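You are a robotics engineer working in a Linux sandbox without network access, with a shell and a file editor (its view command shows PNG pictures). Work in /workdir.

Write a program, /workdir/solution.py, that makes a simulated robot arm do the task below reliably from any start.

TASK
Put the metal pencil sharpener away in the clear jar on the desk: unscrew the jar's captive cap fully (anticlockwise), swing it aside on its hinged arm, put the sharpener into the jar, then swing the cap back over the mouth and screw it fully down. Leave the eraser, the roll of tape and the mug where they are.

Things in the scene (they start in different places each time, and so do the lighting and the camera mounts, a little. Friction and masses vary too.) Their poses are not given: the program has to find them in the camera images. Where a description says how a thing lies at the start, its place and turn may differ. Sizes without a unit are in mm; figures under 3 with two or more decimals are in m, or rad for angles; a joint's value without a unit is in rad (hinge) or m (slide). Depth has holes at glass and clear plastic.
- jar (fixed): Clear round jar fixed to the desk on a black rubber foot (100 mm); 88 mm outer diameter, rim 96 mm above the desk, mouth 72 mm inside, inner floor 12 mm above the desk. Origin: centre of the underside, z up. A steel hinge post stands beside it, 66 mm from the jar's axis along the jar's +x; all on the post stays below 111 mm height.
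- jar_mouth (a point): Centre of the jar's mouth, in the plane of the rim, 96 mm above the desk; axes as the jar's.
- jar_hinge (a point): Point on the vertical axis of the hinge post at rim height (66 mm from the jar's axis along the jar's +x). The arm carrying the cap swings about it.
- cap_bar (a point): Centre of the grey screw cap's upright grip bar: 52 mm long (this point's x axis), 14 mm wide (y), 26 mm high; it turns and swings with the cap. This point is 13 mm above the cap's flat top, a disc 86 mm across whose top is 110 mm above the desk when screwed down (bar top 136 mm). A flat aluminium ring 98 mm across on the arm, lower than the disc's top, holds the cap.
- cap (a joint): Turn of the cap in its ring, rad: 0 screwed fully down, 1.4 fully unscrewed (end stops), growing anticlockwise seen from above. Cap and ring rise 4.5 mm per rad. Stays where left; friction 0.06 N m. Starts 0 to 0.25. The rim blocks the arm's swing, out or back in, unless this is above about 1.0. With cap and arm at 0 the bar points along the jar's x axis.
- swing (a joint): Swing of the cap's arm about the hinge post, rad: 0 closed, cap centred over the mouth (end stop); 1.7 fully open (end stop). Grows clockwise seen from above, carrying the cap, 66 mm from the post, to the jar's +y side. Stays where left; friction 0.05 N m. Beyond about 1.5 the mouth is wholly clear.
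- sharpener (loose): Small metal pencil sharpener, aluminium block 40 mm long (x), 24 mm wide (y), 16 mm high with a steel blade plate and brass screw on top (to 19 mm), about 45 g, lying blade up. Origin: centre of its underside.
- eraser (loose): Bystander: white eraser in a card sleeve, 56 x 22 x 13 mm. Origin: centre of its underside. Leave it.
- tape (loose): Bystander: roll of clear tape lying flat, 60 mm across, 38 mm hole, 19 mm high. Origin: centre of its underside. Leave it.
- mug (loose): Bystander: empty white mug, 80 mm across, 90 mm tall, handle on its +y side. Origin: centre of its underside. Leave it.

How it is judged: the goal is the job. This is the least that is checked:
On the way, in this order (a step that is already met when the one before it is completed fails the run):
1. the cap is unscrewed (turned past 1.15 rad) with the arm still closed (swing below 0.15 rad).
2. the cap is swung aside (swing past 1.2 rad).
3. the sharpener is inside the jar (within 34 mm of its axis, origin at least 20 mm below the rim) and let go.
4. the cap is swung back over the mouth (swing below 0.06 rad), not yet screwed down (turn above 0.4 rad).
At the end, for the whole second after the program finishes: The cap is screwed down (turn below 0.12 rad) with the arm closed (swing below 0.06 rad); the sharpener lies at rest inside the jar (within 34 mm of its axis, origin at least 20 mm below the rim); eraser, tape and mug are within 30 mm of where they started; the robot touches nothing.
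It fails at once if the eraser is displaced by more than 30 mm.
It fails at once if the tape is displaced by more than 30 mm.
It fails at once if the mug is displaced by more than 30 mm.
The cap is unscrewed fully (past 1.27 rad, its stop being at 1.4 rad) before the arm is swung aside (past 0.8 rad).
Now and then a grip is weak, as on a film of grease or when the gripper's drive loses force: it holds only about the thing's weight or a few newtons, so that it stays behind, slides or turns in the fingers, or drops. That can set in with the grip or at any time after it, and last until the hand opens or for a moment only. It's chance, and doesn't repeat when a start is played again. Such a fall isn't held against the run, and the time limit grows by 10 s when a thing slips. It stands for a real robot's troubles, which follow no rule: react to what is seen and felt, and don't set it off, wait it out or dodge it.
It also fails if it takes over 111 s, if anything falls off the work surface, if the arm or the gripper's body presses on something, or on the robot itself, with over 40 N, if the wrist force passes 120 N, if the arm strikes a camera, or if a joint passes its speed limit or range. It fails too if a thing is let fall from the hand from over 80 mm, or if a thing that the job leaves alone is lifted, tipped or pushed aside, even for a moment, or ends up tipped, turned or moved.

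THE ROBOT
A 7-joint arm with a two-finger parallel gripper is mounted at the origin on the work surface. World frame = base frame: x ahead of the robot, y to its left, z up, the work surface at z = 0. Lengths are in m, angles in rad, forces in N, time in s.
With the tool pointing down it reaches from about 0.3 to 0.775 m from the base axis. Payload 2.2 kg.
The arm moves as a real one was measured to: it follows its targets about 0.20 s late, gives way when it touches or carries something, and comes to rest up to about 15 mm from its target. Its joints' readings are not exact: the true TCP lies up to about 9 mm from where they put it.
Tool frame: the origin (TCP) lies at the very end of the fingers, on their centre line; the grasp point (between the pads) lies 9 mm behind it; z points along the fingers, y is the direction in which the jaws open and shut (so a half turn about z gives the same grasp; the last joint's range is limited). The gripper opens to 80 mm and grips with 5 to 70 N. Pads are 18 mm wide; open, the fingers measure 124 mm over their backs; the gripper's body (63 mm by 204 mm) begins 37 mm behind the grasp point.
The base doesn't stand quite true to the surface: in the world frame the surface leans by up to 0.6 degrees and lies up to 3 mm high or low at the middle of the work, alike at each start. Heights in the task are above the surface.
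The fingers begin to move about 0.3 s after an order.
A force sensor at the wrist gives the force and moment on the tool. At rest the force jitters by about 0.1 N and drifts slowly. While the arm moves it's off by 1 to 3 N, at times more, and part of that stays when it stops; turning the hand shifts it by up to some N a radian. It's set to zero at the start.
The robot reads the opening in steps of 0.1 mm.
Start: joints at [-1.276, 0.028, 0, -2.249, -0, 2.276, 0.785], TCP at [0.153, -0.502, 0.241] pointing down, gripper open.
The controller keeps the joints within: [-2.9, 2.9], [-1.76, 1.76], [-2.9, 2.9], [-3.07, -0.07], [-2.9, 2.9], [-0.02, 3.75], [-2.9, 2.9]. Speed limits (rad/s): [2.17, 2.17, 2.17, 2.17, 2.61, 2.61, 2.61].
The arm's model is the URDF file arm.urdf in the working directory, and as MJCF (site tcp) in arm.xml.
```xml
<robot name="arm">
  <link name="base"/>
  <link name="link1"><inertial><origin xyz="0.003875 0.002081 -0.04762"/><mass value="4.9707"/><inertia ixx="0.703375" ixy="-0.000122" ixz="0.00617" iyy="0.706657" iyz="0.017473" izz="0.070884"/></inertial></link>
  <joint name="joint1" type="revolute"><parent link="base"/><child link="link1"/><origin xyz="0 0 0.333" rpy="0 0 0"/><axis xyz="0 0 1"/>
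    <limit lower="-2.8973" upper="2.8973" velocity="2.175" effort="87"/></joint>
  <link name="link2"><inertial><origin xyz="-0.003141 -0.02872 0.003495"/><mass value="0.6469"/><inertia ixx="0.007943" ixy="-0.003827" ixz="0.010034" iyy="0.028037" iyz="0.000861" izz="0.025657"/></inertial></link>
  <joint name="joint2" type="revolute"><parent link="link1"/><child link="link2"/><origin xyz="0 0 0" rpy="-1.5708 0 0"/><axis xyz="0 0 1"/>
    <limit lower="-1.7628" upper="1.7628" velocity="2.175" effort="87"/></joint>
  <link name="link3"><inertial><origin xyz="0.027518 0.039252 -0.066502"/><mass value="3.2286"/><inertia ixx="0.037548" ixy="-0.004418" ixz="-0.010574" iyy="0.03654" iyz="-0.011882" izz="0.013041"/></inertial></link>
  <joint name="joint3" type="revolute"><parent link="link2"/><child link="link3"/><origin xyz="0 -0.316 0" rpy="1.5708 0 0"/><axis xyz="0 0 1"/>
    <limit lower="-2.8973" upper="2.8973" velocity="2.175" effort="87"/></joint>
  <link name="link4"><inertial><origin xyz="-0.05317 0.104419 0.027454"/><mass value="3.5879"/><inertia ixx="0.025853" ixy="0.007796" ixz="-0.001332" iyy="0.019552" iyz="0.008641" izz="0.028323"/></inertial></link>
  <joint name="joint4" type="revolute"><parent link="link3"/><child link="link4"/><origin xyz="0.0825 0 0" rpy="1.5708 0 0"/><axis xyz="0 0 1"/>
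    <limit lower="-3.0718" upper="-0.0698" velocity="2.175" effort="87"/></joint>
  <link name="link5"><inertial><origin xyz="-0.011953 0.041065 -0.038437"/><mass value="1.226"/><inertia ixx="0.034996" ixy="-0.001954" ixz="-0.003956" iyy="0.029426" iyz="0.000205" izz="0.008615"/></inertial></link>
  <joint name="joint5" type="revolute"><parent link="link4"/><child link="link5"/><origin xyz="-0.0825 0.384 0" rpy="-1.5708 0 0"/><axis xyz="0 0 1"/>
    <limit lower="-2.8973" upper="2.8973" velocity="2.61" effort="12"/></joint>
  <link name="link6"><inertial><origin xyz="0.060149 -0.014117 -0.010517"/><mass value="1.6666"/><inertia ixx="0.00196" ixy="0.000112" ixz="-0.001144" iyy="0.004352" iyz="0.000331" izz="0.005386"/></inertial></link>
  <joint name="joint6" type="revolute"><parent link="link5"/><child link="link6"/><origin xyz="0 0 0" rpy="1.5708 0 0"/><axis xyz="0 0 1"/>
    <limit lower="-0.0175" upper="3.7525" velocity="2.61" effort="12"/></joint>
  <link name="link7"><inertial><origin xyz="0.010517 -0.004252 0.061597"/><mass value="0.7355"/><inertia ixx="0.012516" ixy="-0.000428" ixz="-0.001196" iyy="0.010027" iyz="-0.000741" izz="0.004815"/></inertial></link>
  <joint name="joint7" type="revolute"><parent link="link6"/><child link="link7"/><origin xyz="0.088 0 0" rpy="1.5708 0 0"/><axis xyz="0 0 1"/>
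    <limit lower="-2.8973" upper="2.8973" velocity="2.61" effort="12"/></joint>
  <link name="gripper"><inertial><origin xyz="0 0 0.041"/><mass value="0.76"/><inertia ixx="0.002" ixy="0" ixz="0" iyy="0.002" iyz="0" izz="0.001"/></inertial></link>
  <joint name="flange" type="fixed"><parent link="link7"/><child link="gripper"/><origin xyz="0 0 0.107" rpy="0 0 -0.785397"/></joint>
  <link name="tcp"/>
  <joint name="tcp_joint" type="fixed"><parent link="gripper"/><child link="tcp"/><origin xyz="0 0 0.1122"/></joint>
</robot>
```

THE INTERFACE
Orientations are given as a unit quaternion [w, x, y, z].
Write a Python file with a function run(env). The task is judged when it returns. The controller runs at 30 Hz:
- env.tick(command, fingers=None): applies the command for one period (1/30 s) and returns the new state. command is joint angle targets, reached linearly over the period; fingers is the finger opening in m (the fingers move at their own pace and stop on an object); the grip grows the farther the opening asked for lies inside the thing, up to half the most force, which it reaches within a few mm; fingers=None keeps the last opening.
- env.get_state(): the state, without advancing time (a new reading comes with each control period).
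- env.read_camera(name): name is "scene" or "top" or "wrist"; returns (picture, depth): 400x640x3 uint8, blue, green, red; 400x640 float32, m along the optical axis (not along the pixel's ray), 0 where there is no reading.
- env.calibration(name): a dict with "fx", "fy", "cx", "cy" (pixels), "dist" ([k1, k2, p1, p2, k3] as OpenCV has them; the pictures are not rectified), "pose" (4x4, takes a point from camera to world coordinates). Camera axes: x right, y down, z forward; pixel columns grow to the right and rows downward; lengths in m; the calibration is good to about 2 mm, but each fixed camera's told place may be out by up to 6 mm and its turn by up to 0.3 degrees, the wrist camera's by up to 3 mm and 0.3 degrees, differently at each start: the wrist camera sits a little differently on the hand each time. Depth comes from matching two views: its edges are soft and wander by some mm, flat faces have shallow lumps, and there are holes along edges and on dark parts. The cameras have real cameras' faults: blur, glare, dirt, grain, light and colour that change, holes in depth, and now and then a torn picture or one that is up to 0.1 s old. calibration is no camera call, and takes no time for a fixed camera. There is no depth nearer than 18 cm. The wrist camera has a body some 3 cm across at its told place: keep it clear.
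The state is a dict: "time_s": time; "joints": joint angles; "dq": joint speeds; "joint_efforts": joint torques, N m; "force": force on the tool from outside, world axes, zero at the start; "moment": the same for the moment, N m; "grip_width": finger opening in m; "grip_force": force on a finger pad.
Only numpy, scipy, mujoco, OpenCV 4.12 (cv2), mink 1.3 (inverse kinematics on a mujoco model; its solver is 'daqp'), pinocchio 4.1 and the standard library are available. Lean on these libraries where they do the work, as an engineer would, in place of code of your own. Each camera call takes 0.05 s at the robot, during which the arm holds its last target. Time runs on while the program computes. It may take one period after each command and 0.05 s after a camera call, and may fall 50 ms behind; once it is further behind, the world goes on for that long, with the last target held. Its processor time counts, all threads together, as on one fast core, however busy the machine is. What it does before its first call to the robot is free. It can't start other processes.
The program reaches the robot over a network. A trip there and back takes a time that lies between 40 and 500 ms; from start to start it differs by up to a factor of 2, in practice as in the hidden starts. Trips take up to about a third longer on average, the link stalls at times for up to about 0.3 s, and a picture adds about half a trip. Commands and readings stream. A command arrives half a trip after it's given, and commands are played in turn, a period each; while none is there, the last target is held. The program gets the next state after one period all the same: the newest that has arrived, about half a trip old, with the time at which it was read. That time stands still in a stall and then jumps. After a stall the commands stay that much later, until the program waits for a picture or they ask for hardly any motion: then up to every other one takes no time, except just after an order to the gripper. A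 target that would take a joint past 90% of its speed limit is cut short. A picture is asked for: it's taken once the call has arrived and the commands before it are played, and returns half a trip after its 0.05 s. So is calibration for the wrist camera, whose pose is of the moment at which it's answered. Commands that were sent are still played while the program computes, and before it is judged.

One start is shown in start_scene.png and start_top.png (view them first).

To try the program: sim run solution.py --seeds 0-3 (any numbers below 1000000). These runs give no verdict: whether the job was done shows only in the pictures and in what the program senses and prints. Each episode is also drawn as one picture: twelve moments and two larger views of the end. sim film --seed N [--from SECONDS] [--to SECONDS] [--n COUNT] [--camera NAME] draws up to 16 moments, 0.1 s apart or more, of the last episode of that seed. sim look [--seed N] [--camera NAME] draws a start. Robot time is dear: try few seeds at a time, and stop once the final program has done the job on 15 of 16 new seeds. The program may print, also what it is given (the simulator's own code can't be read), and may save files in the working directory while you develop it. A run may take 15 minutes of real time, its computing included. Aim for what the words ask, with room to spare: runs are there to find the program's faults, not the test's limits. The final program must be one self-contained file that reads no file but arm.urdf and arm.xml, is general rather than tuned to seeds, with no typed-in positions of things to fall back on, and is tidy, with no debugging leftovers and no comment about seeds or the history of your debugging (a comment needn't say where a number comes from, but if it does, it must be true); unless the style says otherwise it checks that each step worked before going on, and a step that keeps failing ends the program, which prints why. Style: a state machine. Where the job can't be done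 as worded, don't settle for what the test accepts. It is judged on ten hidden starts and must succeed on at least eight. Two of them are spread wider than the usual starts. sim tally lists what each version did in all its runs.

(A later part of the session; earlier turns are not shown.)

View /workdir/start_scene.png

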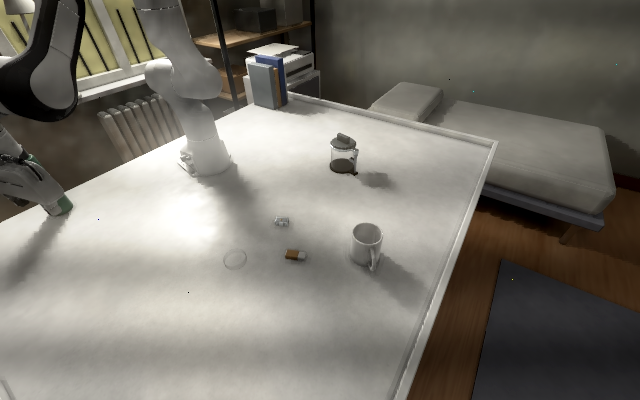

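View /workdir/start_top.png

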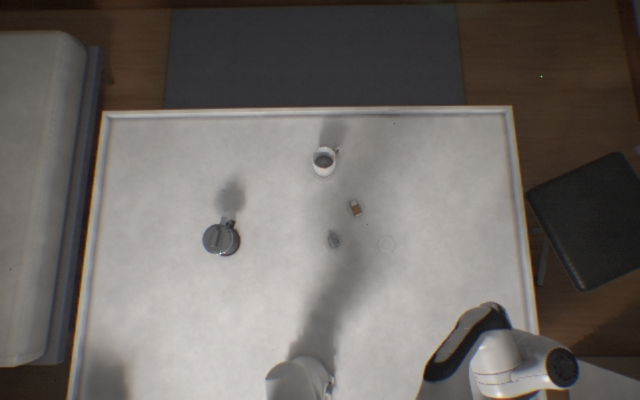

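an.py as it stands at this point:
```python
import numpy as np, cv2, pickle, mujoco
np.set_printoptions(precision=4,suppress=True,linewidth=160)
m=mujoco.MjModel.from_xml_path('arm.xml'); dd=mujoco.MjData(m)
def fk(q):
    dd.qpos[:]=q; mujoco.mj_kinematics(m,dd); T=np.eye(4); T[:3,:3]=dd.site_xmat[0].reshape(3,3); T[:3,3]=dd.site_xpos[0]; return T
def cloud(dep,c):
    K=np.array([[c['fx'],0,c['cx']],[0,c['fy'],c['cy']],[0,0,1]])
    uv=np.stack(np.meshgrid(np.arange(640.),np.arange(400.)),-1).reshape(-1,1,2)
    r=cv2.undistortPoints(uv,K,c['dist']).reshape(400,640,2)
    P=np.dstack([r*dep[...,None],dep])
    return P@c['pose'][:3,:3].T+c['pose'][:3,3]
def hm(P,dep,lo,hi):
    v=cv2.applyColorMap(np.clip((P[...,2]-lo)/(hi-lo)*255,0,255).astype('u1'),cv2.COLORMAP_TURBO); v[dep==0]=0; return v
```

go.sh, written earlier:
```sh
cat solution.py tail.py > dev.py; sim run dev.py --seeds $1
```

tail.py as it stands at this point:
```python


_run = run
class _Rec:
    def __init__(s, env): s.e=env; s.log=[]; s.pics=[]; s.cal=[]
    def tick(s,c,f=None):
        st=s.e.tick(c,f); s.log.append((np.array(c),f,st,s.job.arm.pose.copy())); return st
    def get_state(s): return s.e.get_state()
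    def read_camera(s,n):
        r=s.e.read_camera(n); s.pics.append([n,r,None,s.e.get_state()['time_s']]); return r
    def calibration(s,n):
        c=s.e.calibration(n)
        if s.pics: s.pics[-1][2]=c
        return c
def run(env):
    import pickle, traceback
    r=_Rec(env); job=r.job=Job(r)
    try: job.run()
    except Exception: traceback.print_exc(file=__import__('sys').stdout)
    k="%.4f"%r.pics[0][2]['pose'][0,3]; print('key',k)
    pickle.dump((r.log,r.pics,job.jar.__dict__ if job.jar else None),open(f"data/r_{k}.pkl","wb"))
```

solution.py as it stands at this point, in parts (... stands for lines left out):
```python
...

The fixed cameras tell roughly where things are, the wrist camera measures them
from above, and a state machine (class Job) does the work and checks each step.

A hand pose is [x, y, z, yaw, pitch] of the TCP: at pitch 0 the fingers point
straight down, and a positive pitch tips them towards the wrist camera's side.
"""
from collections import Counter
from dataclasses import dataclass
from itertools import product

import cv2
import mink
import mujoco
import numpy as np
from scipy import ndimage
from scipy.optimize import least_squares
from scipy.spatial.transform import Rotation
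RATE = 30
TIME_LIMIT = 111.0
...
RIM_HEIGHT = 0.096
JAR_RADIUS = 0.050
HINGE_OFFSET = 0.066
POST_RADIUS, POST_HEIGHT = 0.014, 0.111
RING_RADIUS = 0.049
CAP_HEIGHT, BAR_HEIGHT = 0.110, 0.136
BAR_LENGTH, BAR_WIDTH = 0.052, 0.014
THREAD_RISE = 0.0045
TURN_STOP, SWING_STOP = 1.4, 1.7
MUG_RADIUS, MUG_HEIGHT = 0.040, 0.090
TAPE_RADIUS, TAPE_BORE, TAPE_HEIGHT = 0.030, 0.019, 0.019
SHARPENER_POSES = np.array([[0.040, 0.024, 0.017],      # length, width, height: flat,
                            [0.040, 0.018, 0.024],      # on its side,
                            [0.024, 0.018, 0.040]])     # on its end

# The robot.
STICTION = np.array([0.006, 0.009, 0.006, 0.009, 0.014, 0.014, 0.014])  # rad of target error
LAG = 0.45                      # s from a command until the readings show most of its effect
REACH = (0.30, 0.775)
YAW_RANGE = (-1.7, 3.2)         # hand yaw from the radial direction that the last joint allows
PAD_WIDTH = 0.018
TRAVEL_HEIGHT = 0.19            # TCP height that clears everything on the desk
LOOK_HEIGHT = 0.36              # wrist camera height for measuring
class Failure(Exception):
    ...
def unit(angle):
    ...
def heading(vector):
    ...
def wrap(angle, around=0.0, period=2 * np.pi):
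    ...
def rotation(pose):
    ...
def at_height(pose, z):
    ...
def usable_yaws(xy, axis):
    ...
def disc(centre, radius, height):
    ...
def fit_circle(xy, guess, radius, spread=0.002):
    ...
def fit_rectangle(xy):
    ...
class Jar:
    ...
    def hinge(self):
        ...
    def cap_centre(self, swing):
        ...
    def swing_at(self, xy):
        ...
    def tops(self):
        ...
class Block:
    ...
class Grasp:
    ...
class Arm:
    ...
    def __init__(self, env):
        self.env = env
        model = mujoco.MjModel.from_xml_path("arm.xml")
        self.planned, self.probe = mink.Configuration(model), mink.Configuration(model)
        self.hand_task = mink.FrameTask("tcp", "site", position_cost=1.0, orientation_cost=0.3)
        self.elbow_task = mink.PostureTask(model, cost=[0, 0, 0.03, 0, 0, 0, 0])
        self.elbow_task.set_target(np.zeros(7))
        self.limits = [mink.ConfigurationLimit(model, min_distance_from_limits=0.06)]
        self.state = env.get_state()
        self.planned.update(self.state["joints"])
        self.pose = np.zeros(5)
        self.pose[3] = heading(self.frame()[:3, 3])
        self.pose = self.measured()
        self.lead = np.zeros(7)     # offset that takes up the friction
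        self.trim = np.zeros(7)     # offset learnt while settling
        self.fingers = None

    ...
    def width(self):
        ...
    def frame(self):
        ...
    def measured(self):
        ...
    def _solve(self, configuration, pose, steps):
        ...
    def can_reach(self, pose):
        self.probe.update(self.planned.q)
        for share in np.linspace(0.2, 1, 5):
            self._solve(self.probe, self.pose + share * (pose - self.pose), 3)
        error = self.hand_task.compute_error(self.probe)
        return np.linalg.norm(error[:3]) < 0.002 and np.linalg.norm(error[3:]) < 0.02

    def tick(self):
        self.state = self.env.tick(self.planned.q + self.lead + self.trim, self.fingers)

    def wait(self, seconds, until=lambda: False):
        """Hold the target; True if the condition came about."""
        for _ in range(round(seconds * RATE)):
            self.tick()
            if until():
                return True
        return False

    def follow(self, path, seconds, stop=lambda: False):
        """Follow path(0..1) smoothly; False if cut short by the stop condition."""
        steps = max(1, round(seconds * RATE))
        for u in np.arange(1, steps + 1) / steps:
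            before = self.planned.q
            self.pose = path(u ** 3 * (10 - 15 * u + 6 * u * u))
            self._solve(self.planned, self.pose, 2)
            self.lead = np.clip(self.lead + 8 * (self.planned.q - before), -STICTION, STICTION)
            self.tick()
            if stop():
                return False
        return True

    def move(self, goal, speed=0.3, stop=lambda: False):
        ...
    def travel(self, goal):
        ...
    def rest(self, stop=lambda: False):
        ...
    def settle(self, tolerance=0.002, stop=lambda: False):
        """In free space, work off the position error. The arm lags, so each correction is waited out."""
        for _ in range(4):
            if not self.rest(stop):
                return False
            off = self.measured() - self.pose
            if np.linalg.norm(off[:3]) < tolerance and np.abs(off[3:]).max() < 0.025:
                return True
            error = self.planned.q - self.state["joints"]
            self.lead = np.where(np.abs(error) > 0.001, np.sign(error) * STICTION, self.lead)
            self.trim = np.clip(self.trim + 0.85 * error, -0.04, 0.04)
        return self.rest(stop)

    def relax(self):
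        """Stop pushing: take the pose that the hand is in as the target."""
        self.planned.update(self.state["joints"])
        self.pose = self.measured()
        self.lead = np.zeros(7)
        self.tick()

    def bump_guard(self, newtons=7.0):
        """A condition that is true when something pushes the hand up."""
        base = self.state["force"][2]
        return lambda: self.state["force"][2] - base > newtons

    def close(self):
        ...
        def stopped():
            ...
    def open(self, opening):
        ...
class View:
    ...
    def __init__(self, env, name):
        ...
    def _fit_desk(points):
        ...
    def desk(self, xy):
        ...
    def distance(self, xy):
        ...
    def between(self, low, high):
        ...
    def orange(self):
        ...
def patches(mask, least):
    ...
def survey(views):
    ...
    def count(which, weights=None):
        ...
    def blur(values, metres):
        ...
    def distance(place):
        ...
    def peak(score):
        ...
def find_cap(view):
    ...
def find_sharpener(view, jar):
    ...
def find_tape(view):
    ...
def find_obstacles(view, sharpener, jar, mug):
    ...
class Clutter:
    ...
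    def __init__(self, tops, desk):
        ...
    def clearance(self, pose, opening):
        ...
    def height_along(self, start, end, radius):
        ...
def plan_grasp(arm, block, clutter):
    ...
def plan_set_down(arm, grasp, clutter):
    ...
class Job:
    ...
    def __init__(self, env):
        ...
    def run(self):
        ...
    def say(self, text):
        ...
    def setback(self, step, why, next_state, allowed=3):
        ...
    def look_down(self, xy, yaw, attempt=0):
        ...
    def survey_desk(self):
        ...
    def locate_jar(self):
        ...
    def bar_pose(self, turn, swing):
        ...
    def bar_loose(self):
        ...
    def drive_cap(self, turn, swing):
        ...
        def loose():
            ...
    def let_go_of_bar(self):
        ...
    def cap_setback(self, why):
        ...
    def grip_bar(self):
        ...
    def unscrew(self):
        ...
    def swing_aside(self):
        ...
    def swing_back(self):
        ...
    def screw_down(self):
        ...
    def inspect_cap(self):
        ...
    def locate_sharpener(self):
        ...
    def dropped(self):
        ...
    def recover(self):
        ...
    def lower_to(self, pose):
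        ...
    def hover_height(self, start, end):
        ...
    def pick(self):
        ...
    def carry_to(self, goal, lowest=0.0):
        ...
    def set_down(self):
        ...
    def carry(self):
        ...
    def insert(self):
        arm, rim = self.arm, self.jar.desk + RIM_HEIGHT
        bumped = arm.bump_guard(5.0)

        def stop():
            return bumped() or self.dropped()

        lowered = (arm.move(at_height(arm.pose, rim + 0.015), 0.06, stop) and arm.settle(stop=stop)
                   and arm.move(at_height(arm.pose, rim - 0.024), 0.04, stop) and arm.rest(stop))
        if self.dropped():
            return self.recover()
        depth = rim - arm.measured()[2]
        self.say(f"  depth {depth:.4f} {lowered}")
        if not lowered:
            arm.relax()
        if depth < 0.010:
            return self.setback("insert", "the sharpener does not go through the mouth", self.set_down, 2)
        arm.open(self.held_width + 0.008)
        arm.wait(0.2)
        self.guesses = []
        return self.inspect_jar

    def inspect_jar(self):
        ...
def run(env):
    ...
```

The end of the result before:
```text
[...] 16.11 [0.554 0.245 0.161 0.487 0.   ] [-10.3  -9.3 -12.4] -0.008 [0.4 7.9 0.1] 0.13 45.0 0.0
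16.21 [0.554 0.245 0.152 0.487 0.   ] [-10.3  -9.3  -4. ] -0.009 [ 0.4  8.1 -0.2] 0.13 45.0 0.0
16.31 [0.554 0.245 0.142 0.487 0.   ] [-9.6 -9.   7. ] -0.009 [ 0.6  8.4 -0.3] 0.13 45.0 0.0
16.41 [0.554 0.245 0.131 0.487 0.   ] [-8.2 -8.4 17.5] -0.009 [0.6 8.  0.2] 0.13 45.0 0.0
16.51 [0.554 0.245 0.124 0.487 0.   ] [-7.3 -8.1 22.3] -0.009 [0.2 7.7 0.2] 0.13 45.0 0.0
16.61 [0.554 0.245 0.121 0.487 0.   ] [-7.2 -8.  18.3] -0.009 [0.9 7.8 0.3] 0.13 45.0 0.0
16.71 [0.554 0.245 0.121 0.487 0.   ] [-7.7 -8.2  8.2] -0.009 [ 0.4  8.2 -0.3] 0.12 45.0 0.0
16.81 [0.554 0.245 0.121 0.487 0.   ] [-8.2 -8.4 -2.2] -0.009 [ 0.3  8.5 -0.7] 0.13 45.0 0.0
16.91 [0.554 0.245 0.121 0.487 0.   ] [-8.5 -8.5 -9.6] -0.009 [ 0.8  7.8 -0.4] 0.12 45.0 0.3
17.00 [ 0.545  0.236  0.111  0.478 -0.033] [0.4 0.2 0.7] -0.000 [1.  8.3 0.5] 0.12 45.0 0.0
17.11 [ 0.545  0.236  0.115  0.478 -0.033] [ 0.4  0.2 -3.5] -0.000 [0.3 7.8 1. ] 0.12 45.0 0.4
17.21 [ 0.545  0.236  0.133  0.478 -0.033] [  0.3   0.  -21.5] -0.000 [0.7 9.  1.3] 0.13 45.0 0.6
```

```bash
cd /workdir; cp data/r_0.3269.pkl data/id2.pkl; cat > j2.py <<'E'
from an import *
d=pickle.load(open('data/id2.pkl','rb'))[0]
U=np.array([l[0] for l in d]);Ss=[l[2] for l in d];Q=np.array([s['joints'] for s in Ss]);DQ=np.array([s['dq'] for s in Ss]);E=np.array([s['joint_efforts'] for s in Ss]);t=np.array([s['time_s'] for s in Ss])
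G=[]
for q,dq in zip(Q,DQ):
    dd.qpos[:]=q;dd.qvel[:]=dq;mujoco.mj_forward(m,dd);G.append(dd.qfrc_bias.copy())
i0=np.searchsorted(t,6.0)
for i in range(i0,i0+75): print("%.2f"%t[i],((U[i]-U[i0])*1e3)[:6].round(1),((Q[i]-U[i0])*1e3)[:6].round(1),(E[i]-G[i])[:6].round(2))
E
python j2.py
```

```text
6.03 [0. 0. 0. 0. 0. 0.] [  4.9  -0.   -3.6 -17.7  -3.4  28.8] [-0.51 -0.67  0.07  0.79 -0.03 -0.69]
6.06 [0. 0. 0. 0. 0. 0.] [  4.9  -0.   -3.6 -16.5  -3.4  27.7] [-0.5  -0.56  0.07  0.67 -0.02 -0.7 ]
6.09 [0. 0. 0. 0. 0. 0.] [  4.9  -0.   -3.6 -15.4  -3.4  26.8] [-0.51 -0.58  0.06  0.69 -0.01 -0.69]
6.12 [0. 0. 0. 0. 0. 0.] [  4.9  -0.   -3.6 -14.6  -3.4  26.2] [-0.51 -0.55  0.06  0.71 -0.02 -0.7 ]
6.16 [0. 0. 0. 0. 0. 0.] [  4.9  -0.   -3.6 -14.1  -3.4  25.7] [-0.51 -0.54  0.06  0.73 -0.01 -0.7 ]
6.18 [ 13.  -25.6  18.9   4.3  42.8 -10. ] [  4.9  -0.   -3.6 -13.8  -3.4  25.5] [-0.51 -0.57  0.06  0.77 -0.01 -0.69]
6.22 [ 13.  -25.6  18.9   4.3  42.8 -10. ] [  4.9  -0.   -3.6 -13.6  -3.4  25.3] [-0.5  -0.6   0.07  0.81 -0.01 -0.68]
6.26 [ 13.  -25.6  18.9   4.3  42.8 -10. ] [  4.9  -0.   -3.6 -13.5  -3.4  25.2] [-0.5  -0.62  0.05  0.84 -0.02 -0.68]
6.29 [ 13.  -25.6  18.9   4.3  42.8 -10. ] [  4.9  -0.   -3.6 -13.5  -3.4  25.1] [-0.5  -0.62  0.05  0.86 -0.02 -0.67]
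6.33 [ 13.  -25.6  18.9   4.3  42.8 -10. ] [  4.9  -0.   -3.6 -13.5  -3.4  25.1] [-0.51 -0.63  0.06  0.87 -0.01 -0.67]
6.36 [ 13.  -25.6  18.9   4.3  42.8 -10. ] [  4.9  -0.   -3.6 -13.5  -3.4  25. ] [-0.51 -0.63  0.07  0.86 -0.03 -0.68]
6.39 [ 13.  -25.6  18.9   4.3  42.8 -10. ] [  4.9  -0.   -3.6 -13.5  -3.4  25. ] [-0.51 -0.64  0.07  0.87 -0.01 -0.67]
6.42 [ 13.  -25.6  18.9   4.3  42.8 -10. ] [  4.9  -0.1  -2.6 -12.7  -3.1  25. ] [ 3.78 -4.96  4.48  3.23  1.67 -0.24]
6.46 [ 13.  -25.6  18.9   4.3  42.8 -10. ] [  4.9  -0.2  -0.1 -10.5  -0.1  25. ] [ 2.86 -4.13  3.09  2.23  1.31 -0.5 ]
6.49 [ 13.  -25.6  18.9   4.3  42.8 -10. ] [ 5.1 -0.8  3.9 -7.5  2.8 24.6] [ 1.7  -3.22  1.7   1.35  1.3  -0.67]
6.53 [ 13.  -25.6  18.9   4.3  42.8 -10. ] [ 5.8 -1.9  7.8 -4.2  5.1 23.4] [ 0.72 -2.55  0.75  0.8   1.31 -0.72]
6.56 [ 13.  -25.6  18.9   4.3  42.8 -10. ] [ 7.1 -3.2 11.1 -1.3  6.8 21.7] [ 0.01 -2.03  0.15  0.47  1.33 -0.75]
6.59 [ 13.  -25.6  18.9   4.3  42.8 -10. ] [ 8.8 -4.6 13.5  1.1  8.1 19.9] [-0.47 -1.68 -0.17  0.29  1.35 -0.75]
6.62 [ 13.  -25.6  18.9   4.3  42.8 -10. ] [10.4 -6.1 15.2  2.9  9.1 18.3] [-0.7  -1.47 -0.31  0.24  1.35 -0.76]
6.66 [ 13.  -25.6  18.9   4.3  42.8 -10. ] [11.9 -7.4 16.2  4.   9.7 17. ] [-0.75 -1.38 -0.3   0.27  1.35 -0.75]
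6.69 [ 13.  -25.6  18.9   4.3  42.8 -10. ] [13.  -8.6 16.8  4.7 10.2 16. ] [-0.67 -1.38 -0.18  0.34  1.36 -0.74]
6.72 [ 13.  -25.6  18.9   4.3  42.8 -10. ] [13.7 -9.5 17.1  4.9 10.5 15.4] [-0.48 -1.45 -0.02  0.44  1.35 -0.73]
6.76 [ 13.  -25.6  18.9   4.3  42.8 -10. ] [ 14.  -10.2  17.2   5.   10.6  15. ] [-0.24 -1.58  0.19  0.52  1.37 -0.7 ]
6.78 [ -5.8  -6.6  -3.2 -25.5  45.7 -10.8] [ 14.  -10.4  17.2   5.   10.6  14.8] [-0.16 -1.69  0.27  0.56  1.36 -0.7 ]
6.83 [ -5.8  -6.6  -3.2 -25.5  45.7 -10.8] [ 14.  -10.5  17.2   5.   10.7  14.7] [-0.16 -1.84  0.27  0.63  1.34 -0.7 ]
6.86 [ -5.8  -6.6  -3.2 -25.5  45.7 -10.8] [ 14.  -10.5  17.2   5.   10.7  14.6] [-0.16 -1.87  0.28  0.66  1.35 -0.65]
6.89 [ -5.8  -6.6  -3.2 -25.5  45.7 -10.8] [ 14.  -10.5  17.2   5.   10.8  14.5] [-0.16 -1.85  0.26  0.63  1.34 -0.68]
6.92 [ -5.8  -6.6  -3.2 -25.5  45.7 -10.8] [ 14.  -10.5  17.2   5.   10.8  14.4] [-0.16 -1.86  0.26  0.65  1.35 -0.66]
6.96 [ -5.8  -6.6  -3.2 -25.5  45.7 -10.8] [ 14.  -10.5  17.2   5.   10.8  14.3] [-0.16 -1.85  0.26  0.63  1.36 -0.68]
6.99 [ -5.8  -6.6  -3.2 -25.5  45.7 -10.8] [ 14.  -10.5  17.2   5.   10.8  14.3] [-0.17 -1.85  0.27  0.65  1.35 -0.67]
7.03 [ -5.8  -6.6  -3.2 -25.5  45.7 -10.8] [ 13.8 -10.3  16.1   4.5  11.2  11.2] [-5.8   3.8  -5.21 -4.29  1.45 -1.4 ]
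7.06 [ -5.8  -6.6  -3.2 -25.5  45.7 -10.8] [ 13.5 -10.1  12.8   2.4  12.2   4.7] [-4.5   2.67 -3.47 -2.77  1.34 -0.78]
7.09 [ -5.8  -6.6  -3.2 -25.5  45.7 -10.8] [12.4 -9.2  8.3 -1.4 12.8  0.2] [-2.71  1.41 -1.63 -1.51  1.34 -0.58]
7.12 [ -5.8  -6.6  -3.2 -25.5  45.7 -10.8] [10.1 -7.7  4.  -5.5 13.  -1.6] [-1.23  0.43 -0.31 -0.73  1.34 -0.53]
7.16 [ -5.8  -6.6  -3.2 -25.5  45.7 -10.8] [ 7.1 -5.8  0.6 -9.3 13.  -1.8] [-0.12 -0.32  0.56 -0.26  1.31 -0.46]
7.19 [ -5.8  -6.6  -3.2 -25.5  45.7 -10.8] [  3.7  -3.8  -1.9 -12.3  13.   -1.8] [ 0.57 -0.85  1.04  0.    1.3  -0.37]
7.22 [ -5.8  -6.6  -3.2 -25.5  45.7 -10.8] [  1.3  -2.2  -3.1 -14.   13.   -1.8] [ 0.88 -1.09  1.24  0.07  1.3  -0.33]
7.26 [ -5.8  -6.6  -3.2 -25.5  45.7 -10.8] [ -2.3   0.2  -4.4 -15.7  13.   -1.8] [ 1.05 -1.22  1.27  0.    1.3  -0.32]
7.29 [ -5.8  -6.6  -3.2 -25.5  45.7 -10.8] [ -4.4   1.7  -4.8 -16.4  13.   -1.8] [ 0.97 -1.17  1.16 -0.11  1.31 -0.36]
7.32 [ -5.8  -6.6  -3.2 -25.5  45.7 -10.8] [ -5.5   2.6  -5.  -16.6  13.   -1.8] [ 0.77 -1.06  1.   -0.25  1.32 -0.39]
7.36 [ -5.8  -6.6  -3.2 -25.5  45.7 -10.8] [ -6.3   3.6  -5.  -16.6  13.   -1.8] [ 0.36 -0.82  0.69 -0.39  1.33 -0.43]
7.39 [ 16.7 -35.3  17.5  -1.1  46.6  30.6] [ -6.4   3.9  -5.  -16.6  13.1  -1.8] [ 0.2  -0.62  0.56 -0.49  1.34 -0.46]
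7.42 [ 16.7 -35.3  17.5  -1.1  46.6  30.6] [ -6.4   3.9  -4.9 -16.6  13.1  -1.8] [ 0.16 -0.52  0.51 -0.54  1.35 -0.49]
7.46 [ 16.7 -35.3  17.5  -1.1  46.6  30.6] [ -6.4   3.9  -4.9 -16.6  13.1  -1.8] [ 0.18 -0.51  0.54 -0.54  1.34 -0.49]
7.49 [ 16.7 -35.3  17.5  -1.1  46.6  30.6] [ -6.4   3.9  -4.9 -16.6  13.2  -1.8] [ 0.18 -0.52  0.54 -0.53  1.35 -0.49]
7.53 [ 16.7 -35.3  17.5  -1.1  46.6  30.6] [ -6.4   3.9  -4.9 -16.6  13.2  -1.8] [ 0.17 -0.52  0.54 -0.53  1.34 -0.49]
7.56 [ 16.7 -35.3  17.5  -1.1  46.6  30.6] [ -6.4   3.9  -4.9 -16.6  13.2  -1.8] [ 0.19 -0.52  0.53 -0.53  1.35 -0.5 ]
7.59 [ 16.7 -35.3  17.5  -1.1  46.6  30.6] [ -6.4   3.9  -4.9 -16.6  13.2  -1.8] [ 0.17 -0.53  0.52 -0.54  1.35 -0.49]
7.62 [ 16.7 -35.3  17.5  -1.1  46.6  30.6] [ -6.    3.4  -3.7 -15.7  13.2   0.8] [ 5.85 -7.84  5.86  5.64  1.33  1.91]
7.66 [ 16.7 -35.3  17.5  -1.1  46.6  30.6] [ -5.3   2.6  -0.5 -13.   13.4  10.6] [ 4.48 -6.07  4.13  3.51  1.35  0.75]
7.69 [ 16.7 -35.3  17.5  -1.1  46.6  30.6] [-3.5  0.8  3.8 -8.3 13.6 18.3] [ 2.6  -4.18  2.31  1.73  1.34  0.41]
7.72 [ 16.7 -35.3  17.5  -1.1  46.6  30.6] [-0.3 -1.9  7.8 -3.1 13.8 22. ] [ 0.98 -2.77  0.9   0.65  1.35  0.35]
7.76 [ 16.7 -35.3  17.5  -1.1  46.6  30.6] [ 3.6 -5.2 11.   1.7 14.1 22.8] [-0.26 -1.72 -0.06 -0.01  1.36  0.33]
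7.79 [ 16.7 -35.3  17.5  -1.1  46.6  30.6] [ 7.7 -8.8 13.3  5.6 14.6 22.8] [-1.07 -0.92 -0.65 -0.42  1.35  0.18]
7.83 [ 16.7 -35.3  17.5  -1.1  46.6  30.6] [ 11.6 -12.3  14.8   8.1  15.   22.8] [-1.52 -0.47 -0.94 -0.55  1.36  0.11]
7.86 [ 16.7 -35.3  17.5  -1.1  46.6  30.6] [ 14.9 -15.5  15.7   9.5  15.3  22.8] [-1.66 -0.29 -1.   -0.48  1.36  0.09]
7.89 [ 16.7 -35.3  17.5  -1.1  46.6  30.6] [ 17.4 -18.3  16.1  10.   15.4  22.8] [-1.54 -0.34 -0.86 -0.3   1.37  0.13]
7.92 [ 16.7 -35.3  17.5  -1.1  46.6  30.6] [ 19.  -20.5  16.2  10.1  15.4  22.8] [-1.27 -0.54 -0.63 -0.2   1.36  0.17]
7.96 [ 16.7 -35.3  17.5  -1.1  46.6  30.6] [ 19.8 -21.8  16.2  10.1  15.4  22.8] [-0.9  -0.77 -0.35 -0.12  1.34  0.21]
7.99 [ 16.7 -35.3  17.5  -1.1  46.6  30.6] [ 19.8 -22.5  16.2  10.1  15.4  22.8] [-0.66 -1.07 -0.17  0.01  1.32  0.27]
8.03 [ -7.1  -5.9  -3.8 -35.3  17.4  -4.9] [ 19.8 -22.6  16.1  10.1  15.4  22.8] [-0.59 -1.33 -0.08  0.15  1.32  0.31]
8.06 [ -7.1  -5.9  -3.8 -35.3  17.4  -4.9] [ 19.8 -22.6  16.1  10.1  15.4  22.8] [-0.63 -1.34 -0.15  0.16  1.32  0.32]
8.09 [ -7.1  -5.9  -3.8 -35.3  17.4  -4.9] [ 19.8 -22.6  16.1  10.1  15.4  22.8] [-0.63 -1.34 -0.13  0.16  1.32  0.31]
8.12 [ -7.1  -5.9  -3.8 -35.3  17.4  -4.9] [ 19.8 -22.6  16.1  10.1  15.4  22.8] [-0.64 -1.35 -0.13  0.16  1.32  0.32]
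8.16 [ -7.1  -5.9  -3.8 -35.3  17.4  -4.9] [ 19.8 -22.6  16.1  10.1  15.4  22.8] [-0.63 -1.33 -0.15  0.16  1.31  0.31]
8.19 [ -7.1  -5.9  -3.8 -35.3  17.4  -4.9] [ 19.8 -22.6  16.1  10.1  15.4  22.8] [-0.64 -1.34 -0.14  0.15  1.31  0.31]
8.22 [ -7.1  -5.9  -3.8 -35.3  17.4  -4.9] [ 19.8 -22.6  16.1  10.1  15.4  22.8] [-0.63 -1.34 -0.14  0.16  1.32  0.31]
8.26 [ -7.1  -5.9  -3.8 -35.3  17.4  -4.9] [ 19.4 -22.1  14.8   8.7  15.4  20.2] [-6.89  6.98 -6.03 -6.86  0.28 -2.15]
8.29 [ -7.1  -5.9  -3.8 -35.3  17.4  -4.9] [ 18.7 -21.3  11.1   4.7  15.4  11. ] [-5.31  4.8  -4.09 -4.11  0.22 -0.92]
8.32 [ -7.1  -5.9  -3.8 -35.3  17.4  -4.9] [ 16.6 -19.2   6.2  -1.8  15.4   4.2] [-3.12  2.42 -1.95 -1.89  0.18 -0.53]
8.36 [ -7.1  -5.9  -3.8 -35.3  17.4  -4.9] [ 13.2 -16.    1.7  -8.9  15.4   1.9] [-1.26  0.63 -0.33 -0.51  0.11 -0.43]
8.39 [ -7.1  -5.9  -3.8 -35.3  17.4  -4.9] [  9.  -12.   -2.  -15.2  15.4   1.8] [ 0.09 -0.77  0.73  0.34  0.07 -0.22]
8.43 [ -7.1  -5.9  -3.8 -35.3  17.4  -4.9] [  4.5  -7.8  -4.6 -20.   15.4   1.8] [ 0.97 -1.74  1.38  0.81  0.04 -0.04]
8.46 [ -7.1  -5.9  -3.8 -35.3  17.4  -4.9] [  0.3  -3.7  -6.3 -23.4  15.4   1.8] [ 1.43 -2.23  1.66  0.91  0.03  0.02]
8.49 [ -7.1  -5.9  -3.8 -35.3  17.4  -4.9] [ -3.3  -0.1  -7.3 -25.3  15.4   1.8] [ 1.56 -2.37  1.68  0.78  0.03  0.01]
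```

```bash
cd /workdir; cat > j3.py <<'E'
from an import *
def load(fn):
    d=pickle.load(open(fn,'rb'))[0]
    if len(d[0])==3: return np.array([l[1] for l in d]),[l[2] for l in d]
    return np.array([l[0] for l in d]),[l[2] for l in d]
for fn in ('data/p1.pkl','data/id2.pkl'):
  U,Ss=load(fn); Q=np.array([s['joints'] for s in Ss]);DQ=np.array([s['dq'] for s in Ss]);E=np.array([s['joint_efforts'] for s in Ss]);t=np.array([s['time_s'] for s in Ss])
  G=[];J=[];MA=[];DDQ=np.gradient(DQ,axis=0)*30
  for q,dq,a in zip(Q,DQ,DDQ):
    dd.qpos[:]=q;dd.qvel[:]=dq;mujoco.mj_forward(m,dd);G.append(dd.qfrc_bias.copy());r=np.zeros(7);mujoco.mj_mulM(m,dd,r,a);MA.append(r)
    jp=np.zeros((3,7));jr=jp.copy();mujoco.mj_jacBody(m,dd,jp,jr,m.body('gripper').id);J.append(np.vstack([jp,jr]))
  G=np.array(G);J=np.array(J);MA=np.array(MA);n=np.arange(len(U));best=None
  Kt=np.einsum('nai,naj->nij',J[:,:3],J[:,:3]);Kr=np.einsum('nai,naj->nij',J[:,3:],J[:,3:])
  for d in np.arange(3,10,.25):
    e=np.c_[[np.interp(n-d,n,U[:,j]) for j in range(7)]].T-Q
    cols=[np.einsum('nij,nj->ni',K,x) for x in (e,-DQ) for K in (Kt,Kr)]+[x*np.eye(7)[j] for x in (e,-DQ,np.ones_like(e)) for j in range(7)]
    A=np.stack(cols,-1).reshape(-1,len(cols));y=(E-G).ravel();w=np.ones(len(y))
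    for it in range(6):
        p=np.linalg.lstsq(A*w[:,None],y*w,rcond=None)[0];r=A@p-y;w=1/np.sqrt(1+(r/.1)**2)
    if best is None or np.mean(abs(r))<best[0]: best=(np.mean(abs(r)),d,p)
  print(best[:2],'\n',best[2][:4],'\n',best[2][4:].reshape(3,7))
  for j in range(7):
    k=abs(DQ[:,j])>.02
    if k.sum()>10:
        A=np.c_[np.sign(DQ[k,j]),DQ[k,j],np.ones(k.sum())];y=(E-G-MA)[k,j];p=np.linalg.lstsq(A,y,rcond=None)[0];print(j+1,p,np.std(A@p-y))
E
python j3.py
```

```text
(np.float64(0.06601955908889444), np.float64(5.75)) 
 [384.1811  16.779   37.7812   2.3282] 
 [[  41.6873   24.197    62.8868   24.0751 -214.5546   25.8071    7.7627]
 [   5.1902    6.5877    6.8319    5.5268   -0.0272    2.649     0.9516]
 [  -0.3253    0.0791   -0.1331    0.04     -0.0095   -0.0026    0.0159]]
1 [ 0.8113 -0.4596 -0.4176] 0.30973315188451506
2 [ 1.1184 -0.4651 -1.0606] 0.2917190788775352
3 [ 0.2051  0.0153 -0.3172] 0.09522483069332181
4 [ 0.9863 -0.2339  0.1454] 0.12378696294255889
6 [ 0.6875 -0.1664 -0.0236] 0.034162021654550345
7 [ 0.401  -0.052  -0.0013] 0.01700290316847819
(np.float64(0.05926473688206824), np.float64(7.0)) 
 [400.6637  15.2487  35.4778   1.9807] 
 [[41.6247 30.6155 55.2548 25.7334 34.9726 24.997   9.9364]
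 [ 4.8869  8.0496  5.5968  5.8614  3.6152  2.3009  1.1896]
 [-0.3078  0.0688 -0.1788 -0.0574 -0.0044 -0.0647  0.0101]]
1 [ 0.7995 -0.3942 -0.2244] 0.23004409324991984
2 [ 1.1196 -0.026  -1.0122] 0.6548608576736822
3 [0.5309 1.2103 0.0422] 0.4775539198795266
4 [ 0.9917 -0.1089  0.0388] 0.23532704965097076
5 [ 1.2083 -0.4385  0.173 ] 0.035326804875389535
6 [ 0.6519 -0.1333 -0.0307] 0.10627659982321323
7 [0.3927 0.0449 0.0072] 0.020448329156079977
```

```bash
cd /workdir; python - <<'E'
s=open('solution.py').read()
a=s.index("STICTION = "); b=s.index("LAG = ")
s=s[:a]+'''JOINT_STIFFNESS = np.diag([40.0, 30, 50, 25, 35, 25, 10])     # these three are fitted to logged torques
FLANGE_STIFFNESS = np.diag([400.0, 400, 400, 15, 15, 15])
JOINT_FRICTION = np.array([0.65, 1.1, 0.5, 1.0, 1.2, 0.67, 0.39])
'''+s[b:]
s=s.replace('''        self.lead = np.zeros(7)     # offset that takes up the friction
        self.trim = np.zeros(7)     # offset learnt while settling
''','''        self.drift = np.zeros(7)    # way each joint last had to go, -1..1
        self.trim = np.zeros(7)     # target offset learnt while settling
''')
s=s.replace('''        self.state = self.env.tick(self.planned.q + self.lead + self.trim, self.fingers)
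''','''        jacobian = self.planned.get_frame_jacobian("gripper", "body")
        stiffness = JOINT_STIFFNESS + jacobian.T @ FLANGE_STIFFNESS @ jacobian
        lead = np.linalg.solve(stiffness, FF * JOINT_FRICTION * self.drift)
        self.state = self.env.tick(self.planned.q + lead + self.trim, self.fingers)
''')
s=s.replace("self.lead = np.clip(self.lead + 8 * (self.planned.q - before), -STICTION, STICTION)","self.drift = np.clip(self.drift + (self.planned.q - before) / 0.002, -1, 1)")
s=s.replace('''            self.lead = np.where(np.abs(error) > 0.001, np.sign(error) * STICTION, self.lead)
            self.trim = np.clip(self.trim + 0.85 * error, -0.04, 0.04)
''','''            for _ in range(NR):
                self.drift = np.clip(self.drift + error / DE / NR, -1, 1)
                self.trim = np.clip(self.trim + GA * error / NR, -0.04, 0.04)
                self.tick()
''').replace("self.lead = np.zeros(7)","self.drift = np.zeros(7)").replace("RATE = 30","RATE = 30\nFF,NR,DE,GA=.8,6,.005,.7")
open('solution.py','w').write(s)
E
cat > fake.py <<'E'
import numpy as np, mujoco, pickle, solution as S
from an import fk
class Fake:
    def __init__(s,fs=1,delay=6,bias=(0,1.0,0,0,0,0,0)):
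        s.m=mujoco.MjModel.from_xml_path('arm.xml'); s.m.opt.timestep=1/600; s.m.opt.gravity[:]=0; s.m.opt.noslip_iterations=3
        s.m.dof_frictionloss[:]=np.array([.65,1.1,.5,1,1.2,.67,.39])*fs; s.m.dof_solimp[:,:2]=.999; s.m.dof_solref[:,0]=.004
        s.d=mujoco.MjData(s.m); s.d.qpos[:]=[-1.276,.028,0,-2.249,0,2.276,.785]; s.U=[s.d.qpos.copy()]*(delay+1); s.bias=np.array(bias); s.J=np.zeros((6,7)); mujoco.mj_forward(s.m,s.d); s.tr=[]
    def get_state(s): return dict(time_s=s.d.time,joints=s.d.qpos.copy(),dq=s.d.qvel.copy(),force=np.zeros(3),grip_width=.08)
    def tick(s,u,f=None):
        s.U.append(np.array(u)); a=s.U.pop(0); b=s.U[0]
        mujoco.mj_jacBody(s.m,s.d,s.J[:3],s.J[3:],s.m.body('gripper').id); J=s.J
        K=np.diag([40,30,50,25,35,25,10])+J.T@np.diag([400]*3+[15]*3)@J; D=np.diag([4,6,5,5,3,2,1])+J.T@np.diag([37]*3+[2]*3)@J
        for i in range(20):
            s.d.qfrc_applied[:]=K@(a+(b-a)*(i+1)/20-s.d.qpos)-D@s.d.qvel+s.bias+s.d.qfrc_bias; mujoco.mj_step(s.m,s.d)
        s.tr.append(s.d.qpos.copy()); return s.get_state()
if __name__=='__main__':
    d=pickle.load(open('data/id2.pkl','rb'))[0]; f=Fake(delay=7)
    e=np.array([fk(f.tick(l[0])['joints'])[:3,3]-fk(l[2]['joints'])[:3,3] for l in d[:400]])*1e3; print(np.median(abs(e),0),e[170:260:6].round(1).T)
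    for prm in [(0,6,9,.8),(.5,6,.005,.7),(.8,6,.005,.7),(.8,6,.002,.6),(.8,6,.01,.7),(.8,9,.005,.7),(1,6,.005,.5),(.8,6,9,.8),(.9,6,.01,.5)]:
        S.FF,S.NR,S.DE,S.GA=prm; R=[]; rg=np.random.default_rng(0)
        for k in range(16):
            f=Fake(fs=rg.uniform(.8,1.25,7),delay=int(rg.integers(5,9)),bias=rg.normal(0,1,7)*[.1,.5,.1,.3,.05,.05,0]+[0,.7,0,0,0,0,0]); a=S.Arm(f)
            for rep in range(2):
                r,az=rg.uniform(.42,.7),rg.uniform(-.4,.5); p=np.r_[r*S.unit(az),.06,az+rg.uniform(-1,1.5),0]
                a.move(np.r_[p[:2]-.04*S.unit(az),.25,az,.33]);a.rest(); a.move(S.at_height(p,.08),.2); t=f.d.time; a.settle(); t=f.d.time-t
                e1=np.linalg.norm((a.measured()-a.pose)[:3]); n=len(f.tr); a.move(S.at_height(p,.02),.06); a.rest(); e2=a.measured()-a.pose
                a.move(S.at_height(p,.12),.1);a.rest()
                lat=max(np.linalg.norm(fk(q)[:2,3]-p[:2]) for q in f.tr[n:])
                R.append([t,e1*1e3,np.linalg.norm(e2[:2])*1e3,abs(e2[2])*1e3,lat*1e3])
        print(prm,np.mean(R,0).round(1),np.max(R,0).round(1))
E
python fake.py
```

```text
[1.1547 1.3375 1.0023] [[-0.3 -0.1 -0.1 -0.7 -1.4 -1.3 -0.7 -0.3 -0.3 -0.5 -0.6 -0.   0.2 -0.7 -0.5]
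 [ 1.5  0.6  0.6  0.7  1.6  1.6  1.6  0.5  0.7  1.2  1.2  1.4  1.5  1.1  1. ]
 [ 1.4 -0.2 -0.3 -0.3  1.3  1.5  1.7 -0.3 -0.5 -0.5 -0.3  0.2 -1.3 -4.5 -4.2]]
(0, 6, 9, 0.8) [ 1.9  1.3  5.6  5.  10.5] [ 3.4  4.6 11.7  9.1 16.3]
(0.5, 6, 0.005, 0.7) [2.  1.3 4.6 3.  7.3] [3.3 2.1 7.3 6.5 8.9]
(0.8, 6, 0.005, 0.7) [2.5 1.4 1.8 1.1 5.2] [3.5 2.1 5.  3.2 7.5]
(0.8, 6, 0.002, 0.6) [2.3 1.4 1.7 0.9 4.8] [3.4 2.4 4.9 2.7 7.1]
(0.8, 6, 0.01, 0.7) [2.7 1.6 2.2 1.7 5.7] [3.5 2.9 5.9 3.9 8.3]
(0.8, 9, 0.005, 0.7) [2.7 1.4 1.8 1.1 5.1] [3.8 2.  5.  3.2 7.5]
(1, 6, 0.005, 0.5) [2.4 1.3 1.1 1.3 3.6] [3.5 2.  2.2 3.1 5. ]
(0.8, 6, 9, 0.8) [2.8 2.6 4.7 3.6 7.6] [ 3.4 13.  16.2  9.4 18.4]
(0.9, 6, 0.01, 0.5) [2.4 1.5 1.7 1.5 4.4] [3.4 3.1 3.6 3.1 6.1]
```

```bash
cd /workdir; python - <<'E'
s=open('solution.py').read()
a=s.index("JOINT_STIFFNESS = "); b=s.index("LAG = ")
s=s[:a]+'''# Gains of the arm's impedance controller and its joints' friction, fitted to logged torques.
JOINT_STIFFNESS, FLANGE_STIFFNESS = np.diag([40, 30, 50, 25, 35, 25, 10]), np.diag([400] * 3 + [15] * 3)
JOINT_DAMPING, FLANGE_DAMPING = np.diag([4, 6, 5, 5, 3, 2, 1]), np.diag([37] * 3 + [2] * 3)
JOINT_FRICTION = np.array([0.65, 1.1, 0.5, 1.0, 1.2, 0.67, 0.39])
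'''+s[b:]
a=s.index("    def tick(self)"); b=s.index("    def wait(self")
s=s[:a]+'''    def _gains(self):
        """The controller's stiffness and damping at the joints."""
        jacobian = self.planned.get_frame_jacobian("gripper", "body")
        return (JOINT_STIFFNESS + jacobian.T @ FLANGE_STIFFNESS @ jacobian,
                JOINT_DAMPING + jacobian.T @ FLANGE_DAMPING @ jacobian)

    def tick(self, velocity=np.zeros(7)):
        """Send the planned joint angles, led by as much as it takes to overcome the drag."""
        stiffness, damping = self._gains()
        drag = self.trim + FF * JOINT_FRICTION * self.drift + DF * damping @ velocity
        self.state = self.env.tick(self.planned.q + np.linalg.solve(stiffness, drag), self.fingers)

'''+s[b:]
s=s.replace('''            self.drift = np.clip(self.drift + (self.planned.q - before) / 0.002, -1, 1)
            self.tick()
''','''            step = self.planned.q - before
            self.drift = np.clip(self.drift + step / DR, -1, 1)
            self.tick(step * RATE)
''')
s=s.replace("self.trim = np.clip(self.trim + GA * error / NR, -0.04, 0.04)","self.trim = np.clip(self.trim + GA * self._gains()[0] @ error / NR, -2.5, 2.5)")
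s=s.replace("FF,NR,DE,GA=.8,6,.005,.7","FF,NR,DE,GA,DF,DR=.9,4,.002,.5,.5,.001").replace("target offset learnt","torque learnt")
open('solution.py','w').write(s)
s=open('fake.py').read()
a=s.index("for prm in"); b=s.index("R=[]")
s=s[:a]+'''for prm in [(.9,4,.002,.5,0,.002),(.9,4,.002,.5,.3,.001),(.9,4,.002,.5,.6,.001),(.9,4,.002,.5,1,.001),(.9,4,.001,.3,.3,.0005),(.9,4,.001,.5,.3,.0005),(.9,4,.001,.7,.3,.0005),(.9,6,.001,.5,0,.0005),(1,4,.002,.4,.3,.0005),(.8,4,.001,.5,.3,.0005)]:
        S.FF,S.NR,S.DE,S.GA,S.DF,S.DR=prm; '''+s[b:]
open('fake.py','w').write(s)
E
python fake.py
```

```text
[1.1547 1.3375 1.0023] [[-0.3 -0.1 -0.1 -0.7 -1.4 -1.3 -0.7 -0.3 -0.3 -0.5 -0.6 -0.   0.2 -0.7 -0.5]
 [ 1.5  0.6  0.6  0.7  1.6  1.6  1.6  0.5  0.7  1.2  1.2  1.4  1.5  1.1  1. ]
 [ 1.4 -0.2 -0.3 -0.3  1.3  1.5  1.7 -0.3 -0.5 -0.5 -0.3  0.2 -1.3 -4.5 -4.2]]
(0.9, 4, 0.002, 0.5, 0, 0.002) [2.  1.4 1.2 0.8 4. ] [3.  2.  3.2 2.4 5.5]
(0.9, 4, 0.002, 0.5, 0.3, 0.001) [2.2 1.4 0.9 1.1 3.4] [3.1 2.  2.9 2.2 5.1]
(0.9, 4, 0.002, 0.5, 0.6, 0.001) [2.3 1.5 0.8 1.9 3.2] [3.1 2.1 2.5 3.4 5. ]
(0.9, 4, 0.002, 0.5, 1, 0.001) [2.6 1.5 1.  4.2 4.2] [3.2 2.3 2.7 5.7 5.9]
(0.9, 4, 0.001, 0.3, 0.3, 0.0005) [1.8 1.4 0.9 1.1 3.5] [3.  2.  2.9 3.1 5.3]
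(0.9, 4, 0.001, 0.5, 0.3, 0.0005) [2.1 1.5 0.9 1.1 3.4] [3.1 1.9 2.8 2.2 5.1]
(0.9, 4, 0.001, 0.7, 0.3, 0.0005) [2.2 1.3 0.8 1.5 3.5] [2.7 2.  3.4 2.3 5.8]
(0.9, 6, 0.001, 0.5, 0, 0.0005) [2.1 1.4 1.  0.8 4. ] [3.3 2.  3.2 2.4 5.3]
(1, 4, 0.002, 0.4, 0.3, 0.0005) [1.9 1.3 0.7 1.4 2.7] [3.1 2.  1.8 3.9 3.7]
(0.8, 4, 0.001, 0.5, 0.3, 0.0005) [2.1 1.4 1.7 0.9 4.4] [3.1 2.3 4.5 2.  6.8]
```

```bash
cd /workdir; python - <<'E'
s=open('solution.py').read()
s=s.replace("FF,NR,DE,GA,DF,DR=.9,4,.002,.5,.5,.001\n","")
s=s.replace("JOINT_DAMPING, FLANGE_DAMPING = np.diag([4, 6, 5, 5, 3, 2, 1]), np.diag([37] * 3 + [2] * 3)\n","").replace("# Gains of the arm's","# Stiffness of the arm's")
a=s.index("    def _gains(self)"); b=s.index("    def wait(self")
s=s[:a]+'''    def _stiffness(self):
        jacobian = self.planned.get_frame_jacobian("gripper", "body")
        return JOINT_STIFFNESS + jacobian.T @ FLANGE_STIFFNESS @ jacobian

    def tick(self):
        """Send the planned joint angles, led by as much as it takes to overcome friction and sag."""
        lead = np.linalg.solve(self._stiffness(), self.trim + 0.95 * JOINT_FRICTION * self.drift)
        self.state = self.env.tick(self.planned.q + lead, self.fingers)
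        self.lifts.append(self.state["force"][2])

'''+s[b:]
s=s.replace('''            step = self.planned.q - before
            self.drift = np.clip(self.drift + step / DR, -1, 1)
            self.tick(step * RATE)
''','''            self.drift = np.clip(self.drift + (self.planned.q - before) / 0.0005, -1, 1)
            self.tick()
''')
a=s.index("            for _ in range(NR)"); b=s.index("        return self.rest(stop)")
s=s[:a]+'''            for step in [error / 4] * 4:
                self.drift = np.clip(self.drift + step / 0.001, -1, 1)
                self.trim = np.clip(self.trim + 0.35 * self._stiffness() @ step, -2.5, 2.5)
                self.tick()
'''+s[b:]
s=s.replace('''        base = self.state["force"][2]
        return lambda: self.state["force"][2] - base > newtons''','''        base = np.median(self.lifts)
        return lambda: np.median(self.lifts) - base > newtons''').replace("newtons=7.0","newtons=5.0").replace("bump_guard(5.0)","bump_guard(4.0)")
s=s.replace("        self.fingers = None\n","        self.lifts = deque([0.0], maxlen=5)     # latest upward forces on the hand\n        self.fingers = None\n").replace("import Counter","import Counter, deque")
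open('solution.py','w').write(s)
s=open('tail.py').read()
s=s.replace("        st=s.e.tick","        if sum(s.job.setbacks.values())>MAXSET: raise RuntimeError('dev abort')\n        st=s.e.tick").replace("_run = run","MAXSET=2")
open('tail.py','w').write(s)
E
sh go.sh 1
```

```text
seed 1: ran (53.27 s, 0.47 s of it while the program computed)
  peaks (forces smoothed over 0.04 s; joint_speed as a share of its limit): {'wrist_N': 4.5, 'joint_speed': 0.75}
  printed:
       0.0 s  survey_desk
       0.0 s  locate_jar
       4.2 s    jar at [0.5535 0.2442], yaw 0.424, desk 0.0028, cap turn 0.063
       4.2 s  grip_bar
       9.6 s  unscrew
      12.3 s    felt turn 1.403, swing -0.049, width 0.0140
      12.3 s  swing_aside
      15.5 s    felt turn 1.383, swing 1.723, width 0.0139
      16.4 s  inspect_cap
      18.2 s    seen turn 1.340, swing 1.696 (array([0.59488898, 0.33229886]), np.float64(0.06822314639569818), np.float64(0.14557642656810935), np.float64(-1.2345066453034474)) 0.0638
      18.2 s  locate_sharpener
      20.8 s    Block(xy=array([ 0.47422394, -0.14534435]), axis=np.float64(1.0618832867117307), length=0.04231040954589844, width=0.024433868408203125, height=np.float64(0.017164909338311395), desk=np.float64(4.87027028081001e-05)) Grasp(pose=array([ 0.47422394, -0.14534435,  0.0040487 ,  1.06188329,  0.        ]), opening=0.042433868408203124, fits_jar=True)
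      20.8 s  pick
      27.7 s    width 0.023628000000000003 force 34.97040510177612
      27.7 s  carry
      32.5 s  insert
      35.7 s    depth 0.0236 True
      36.5 s  inspect_jar
      38.6 s  grip_bar
      42.7 s  swing_back
      45.9 s    felt turn 1.329, swing -0.106, width 0.0139
      45.9 s  screw_down
      48.6 s    felt turn -0.037, swing -0.042, width 0.0139
      49.5 s  inspect_cap
      51.3 s    seen turn -0.001, swing 0.002 (array([0.55351679, 0.24434507]), np.float64(0.42066713341354556), np.float64(0.1387465360581416), np.float64(0.41469244525518645)) 0.0659
      51.3 s  done: the sharpener is in the jar and the cap is screwed down
    key 0.3269
seed 1 drawn, picture: /workdir/pics/film_17_1.png
1 run
```

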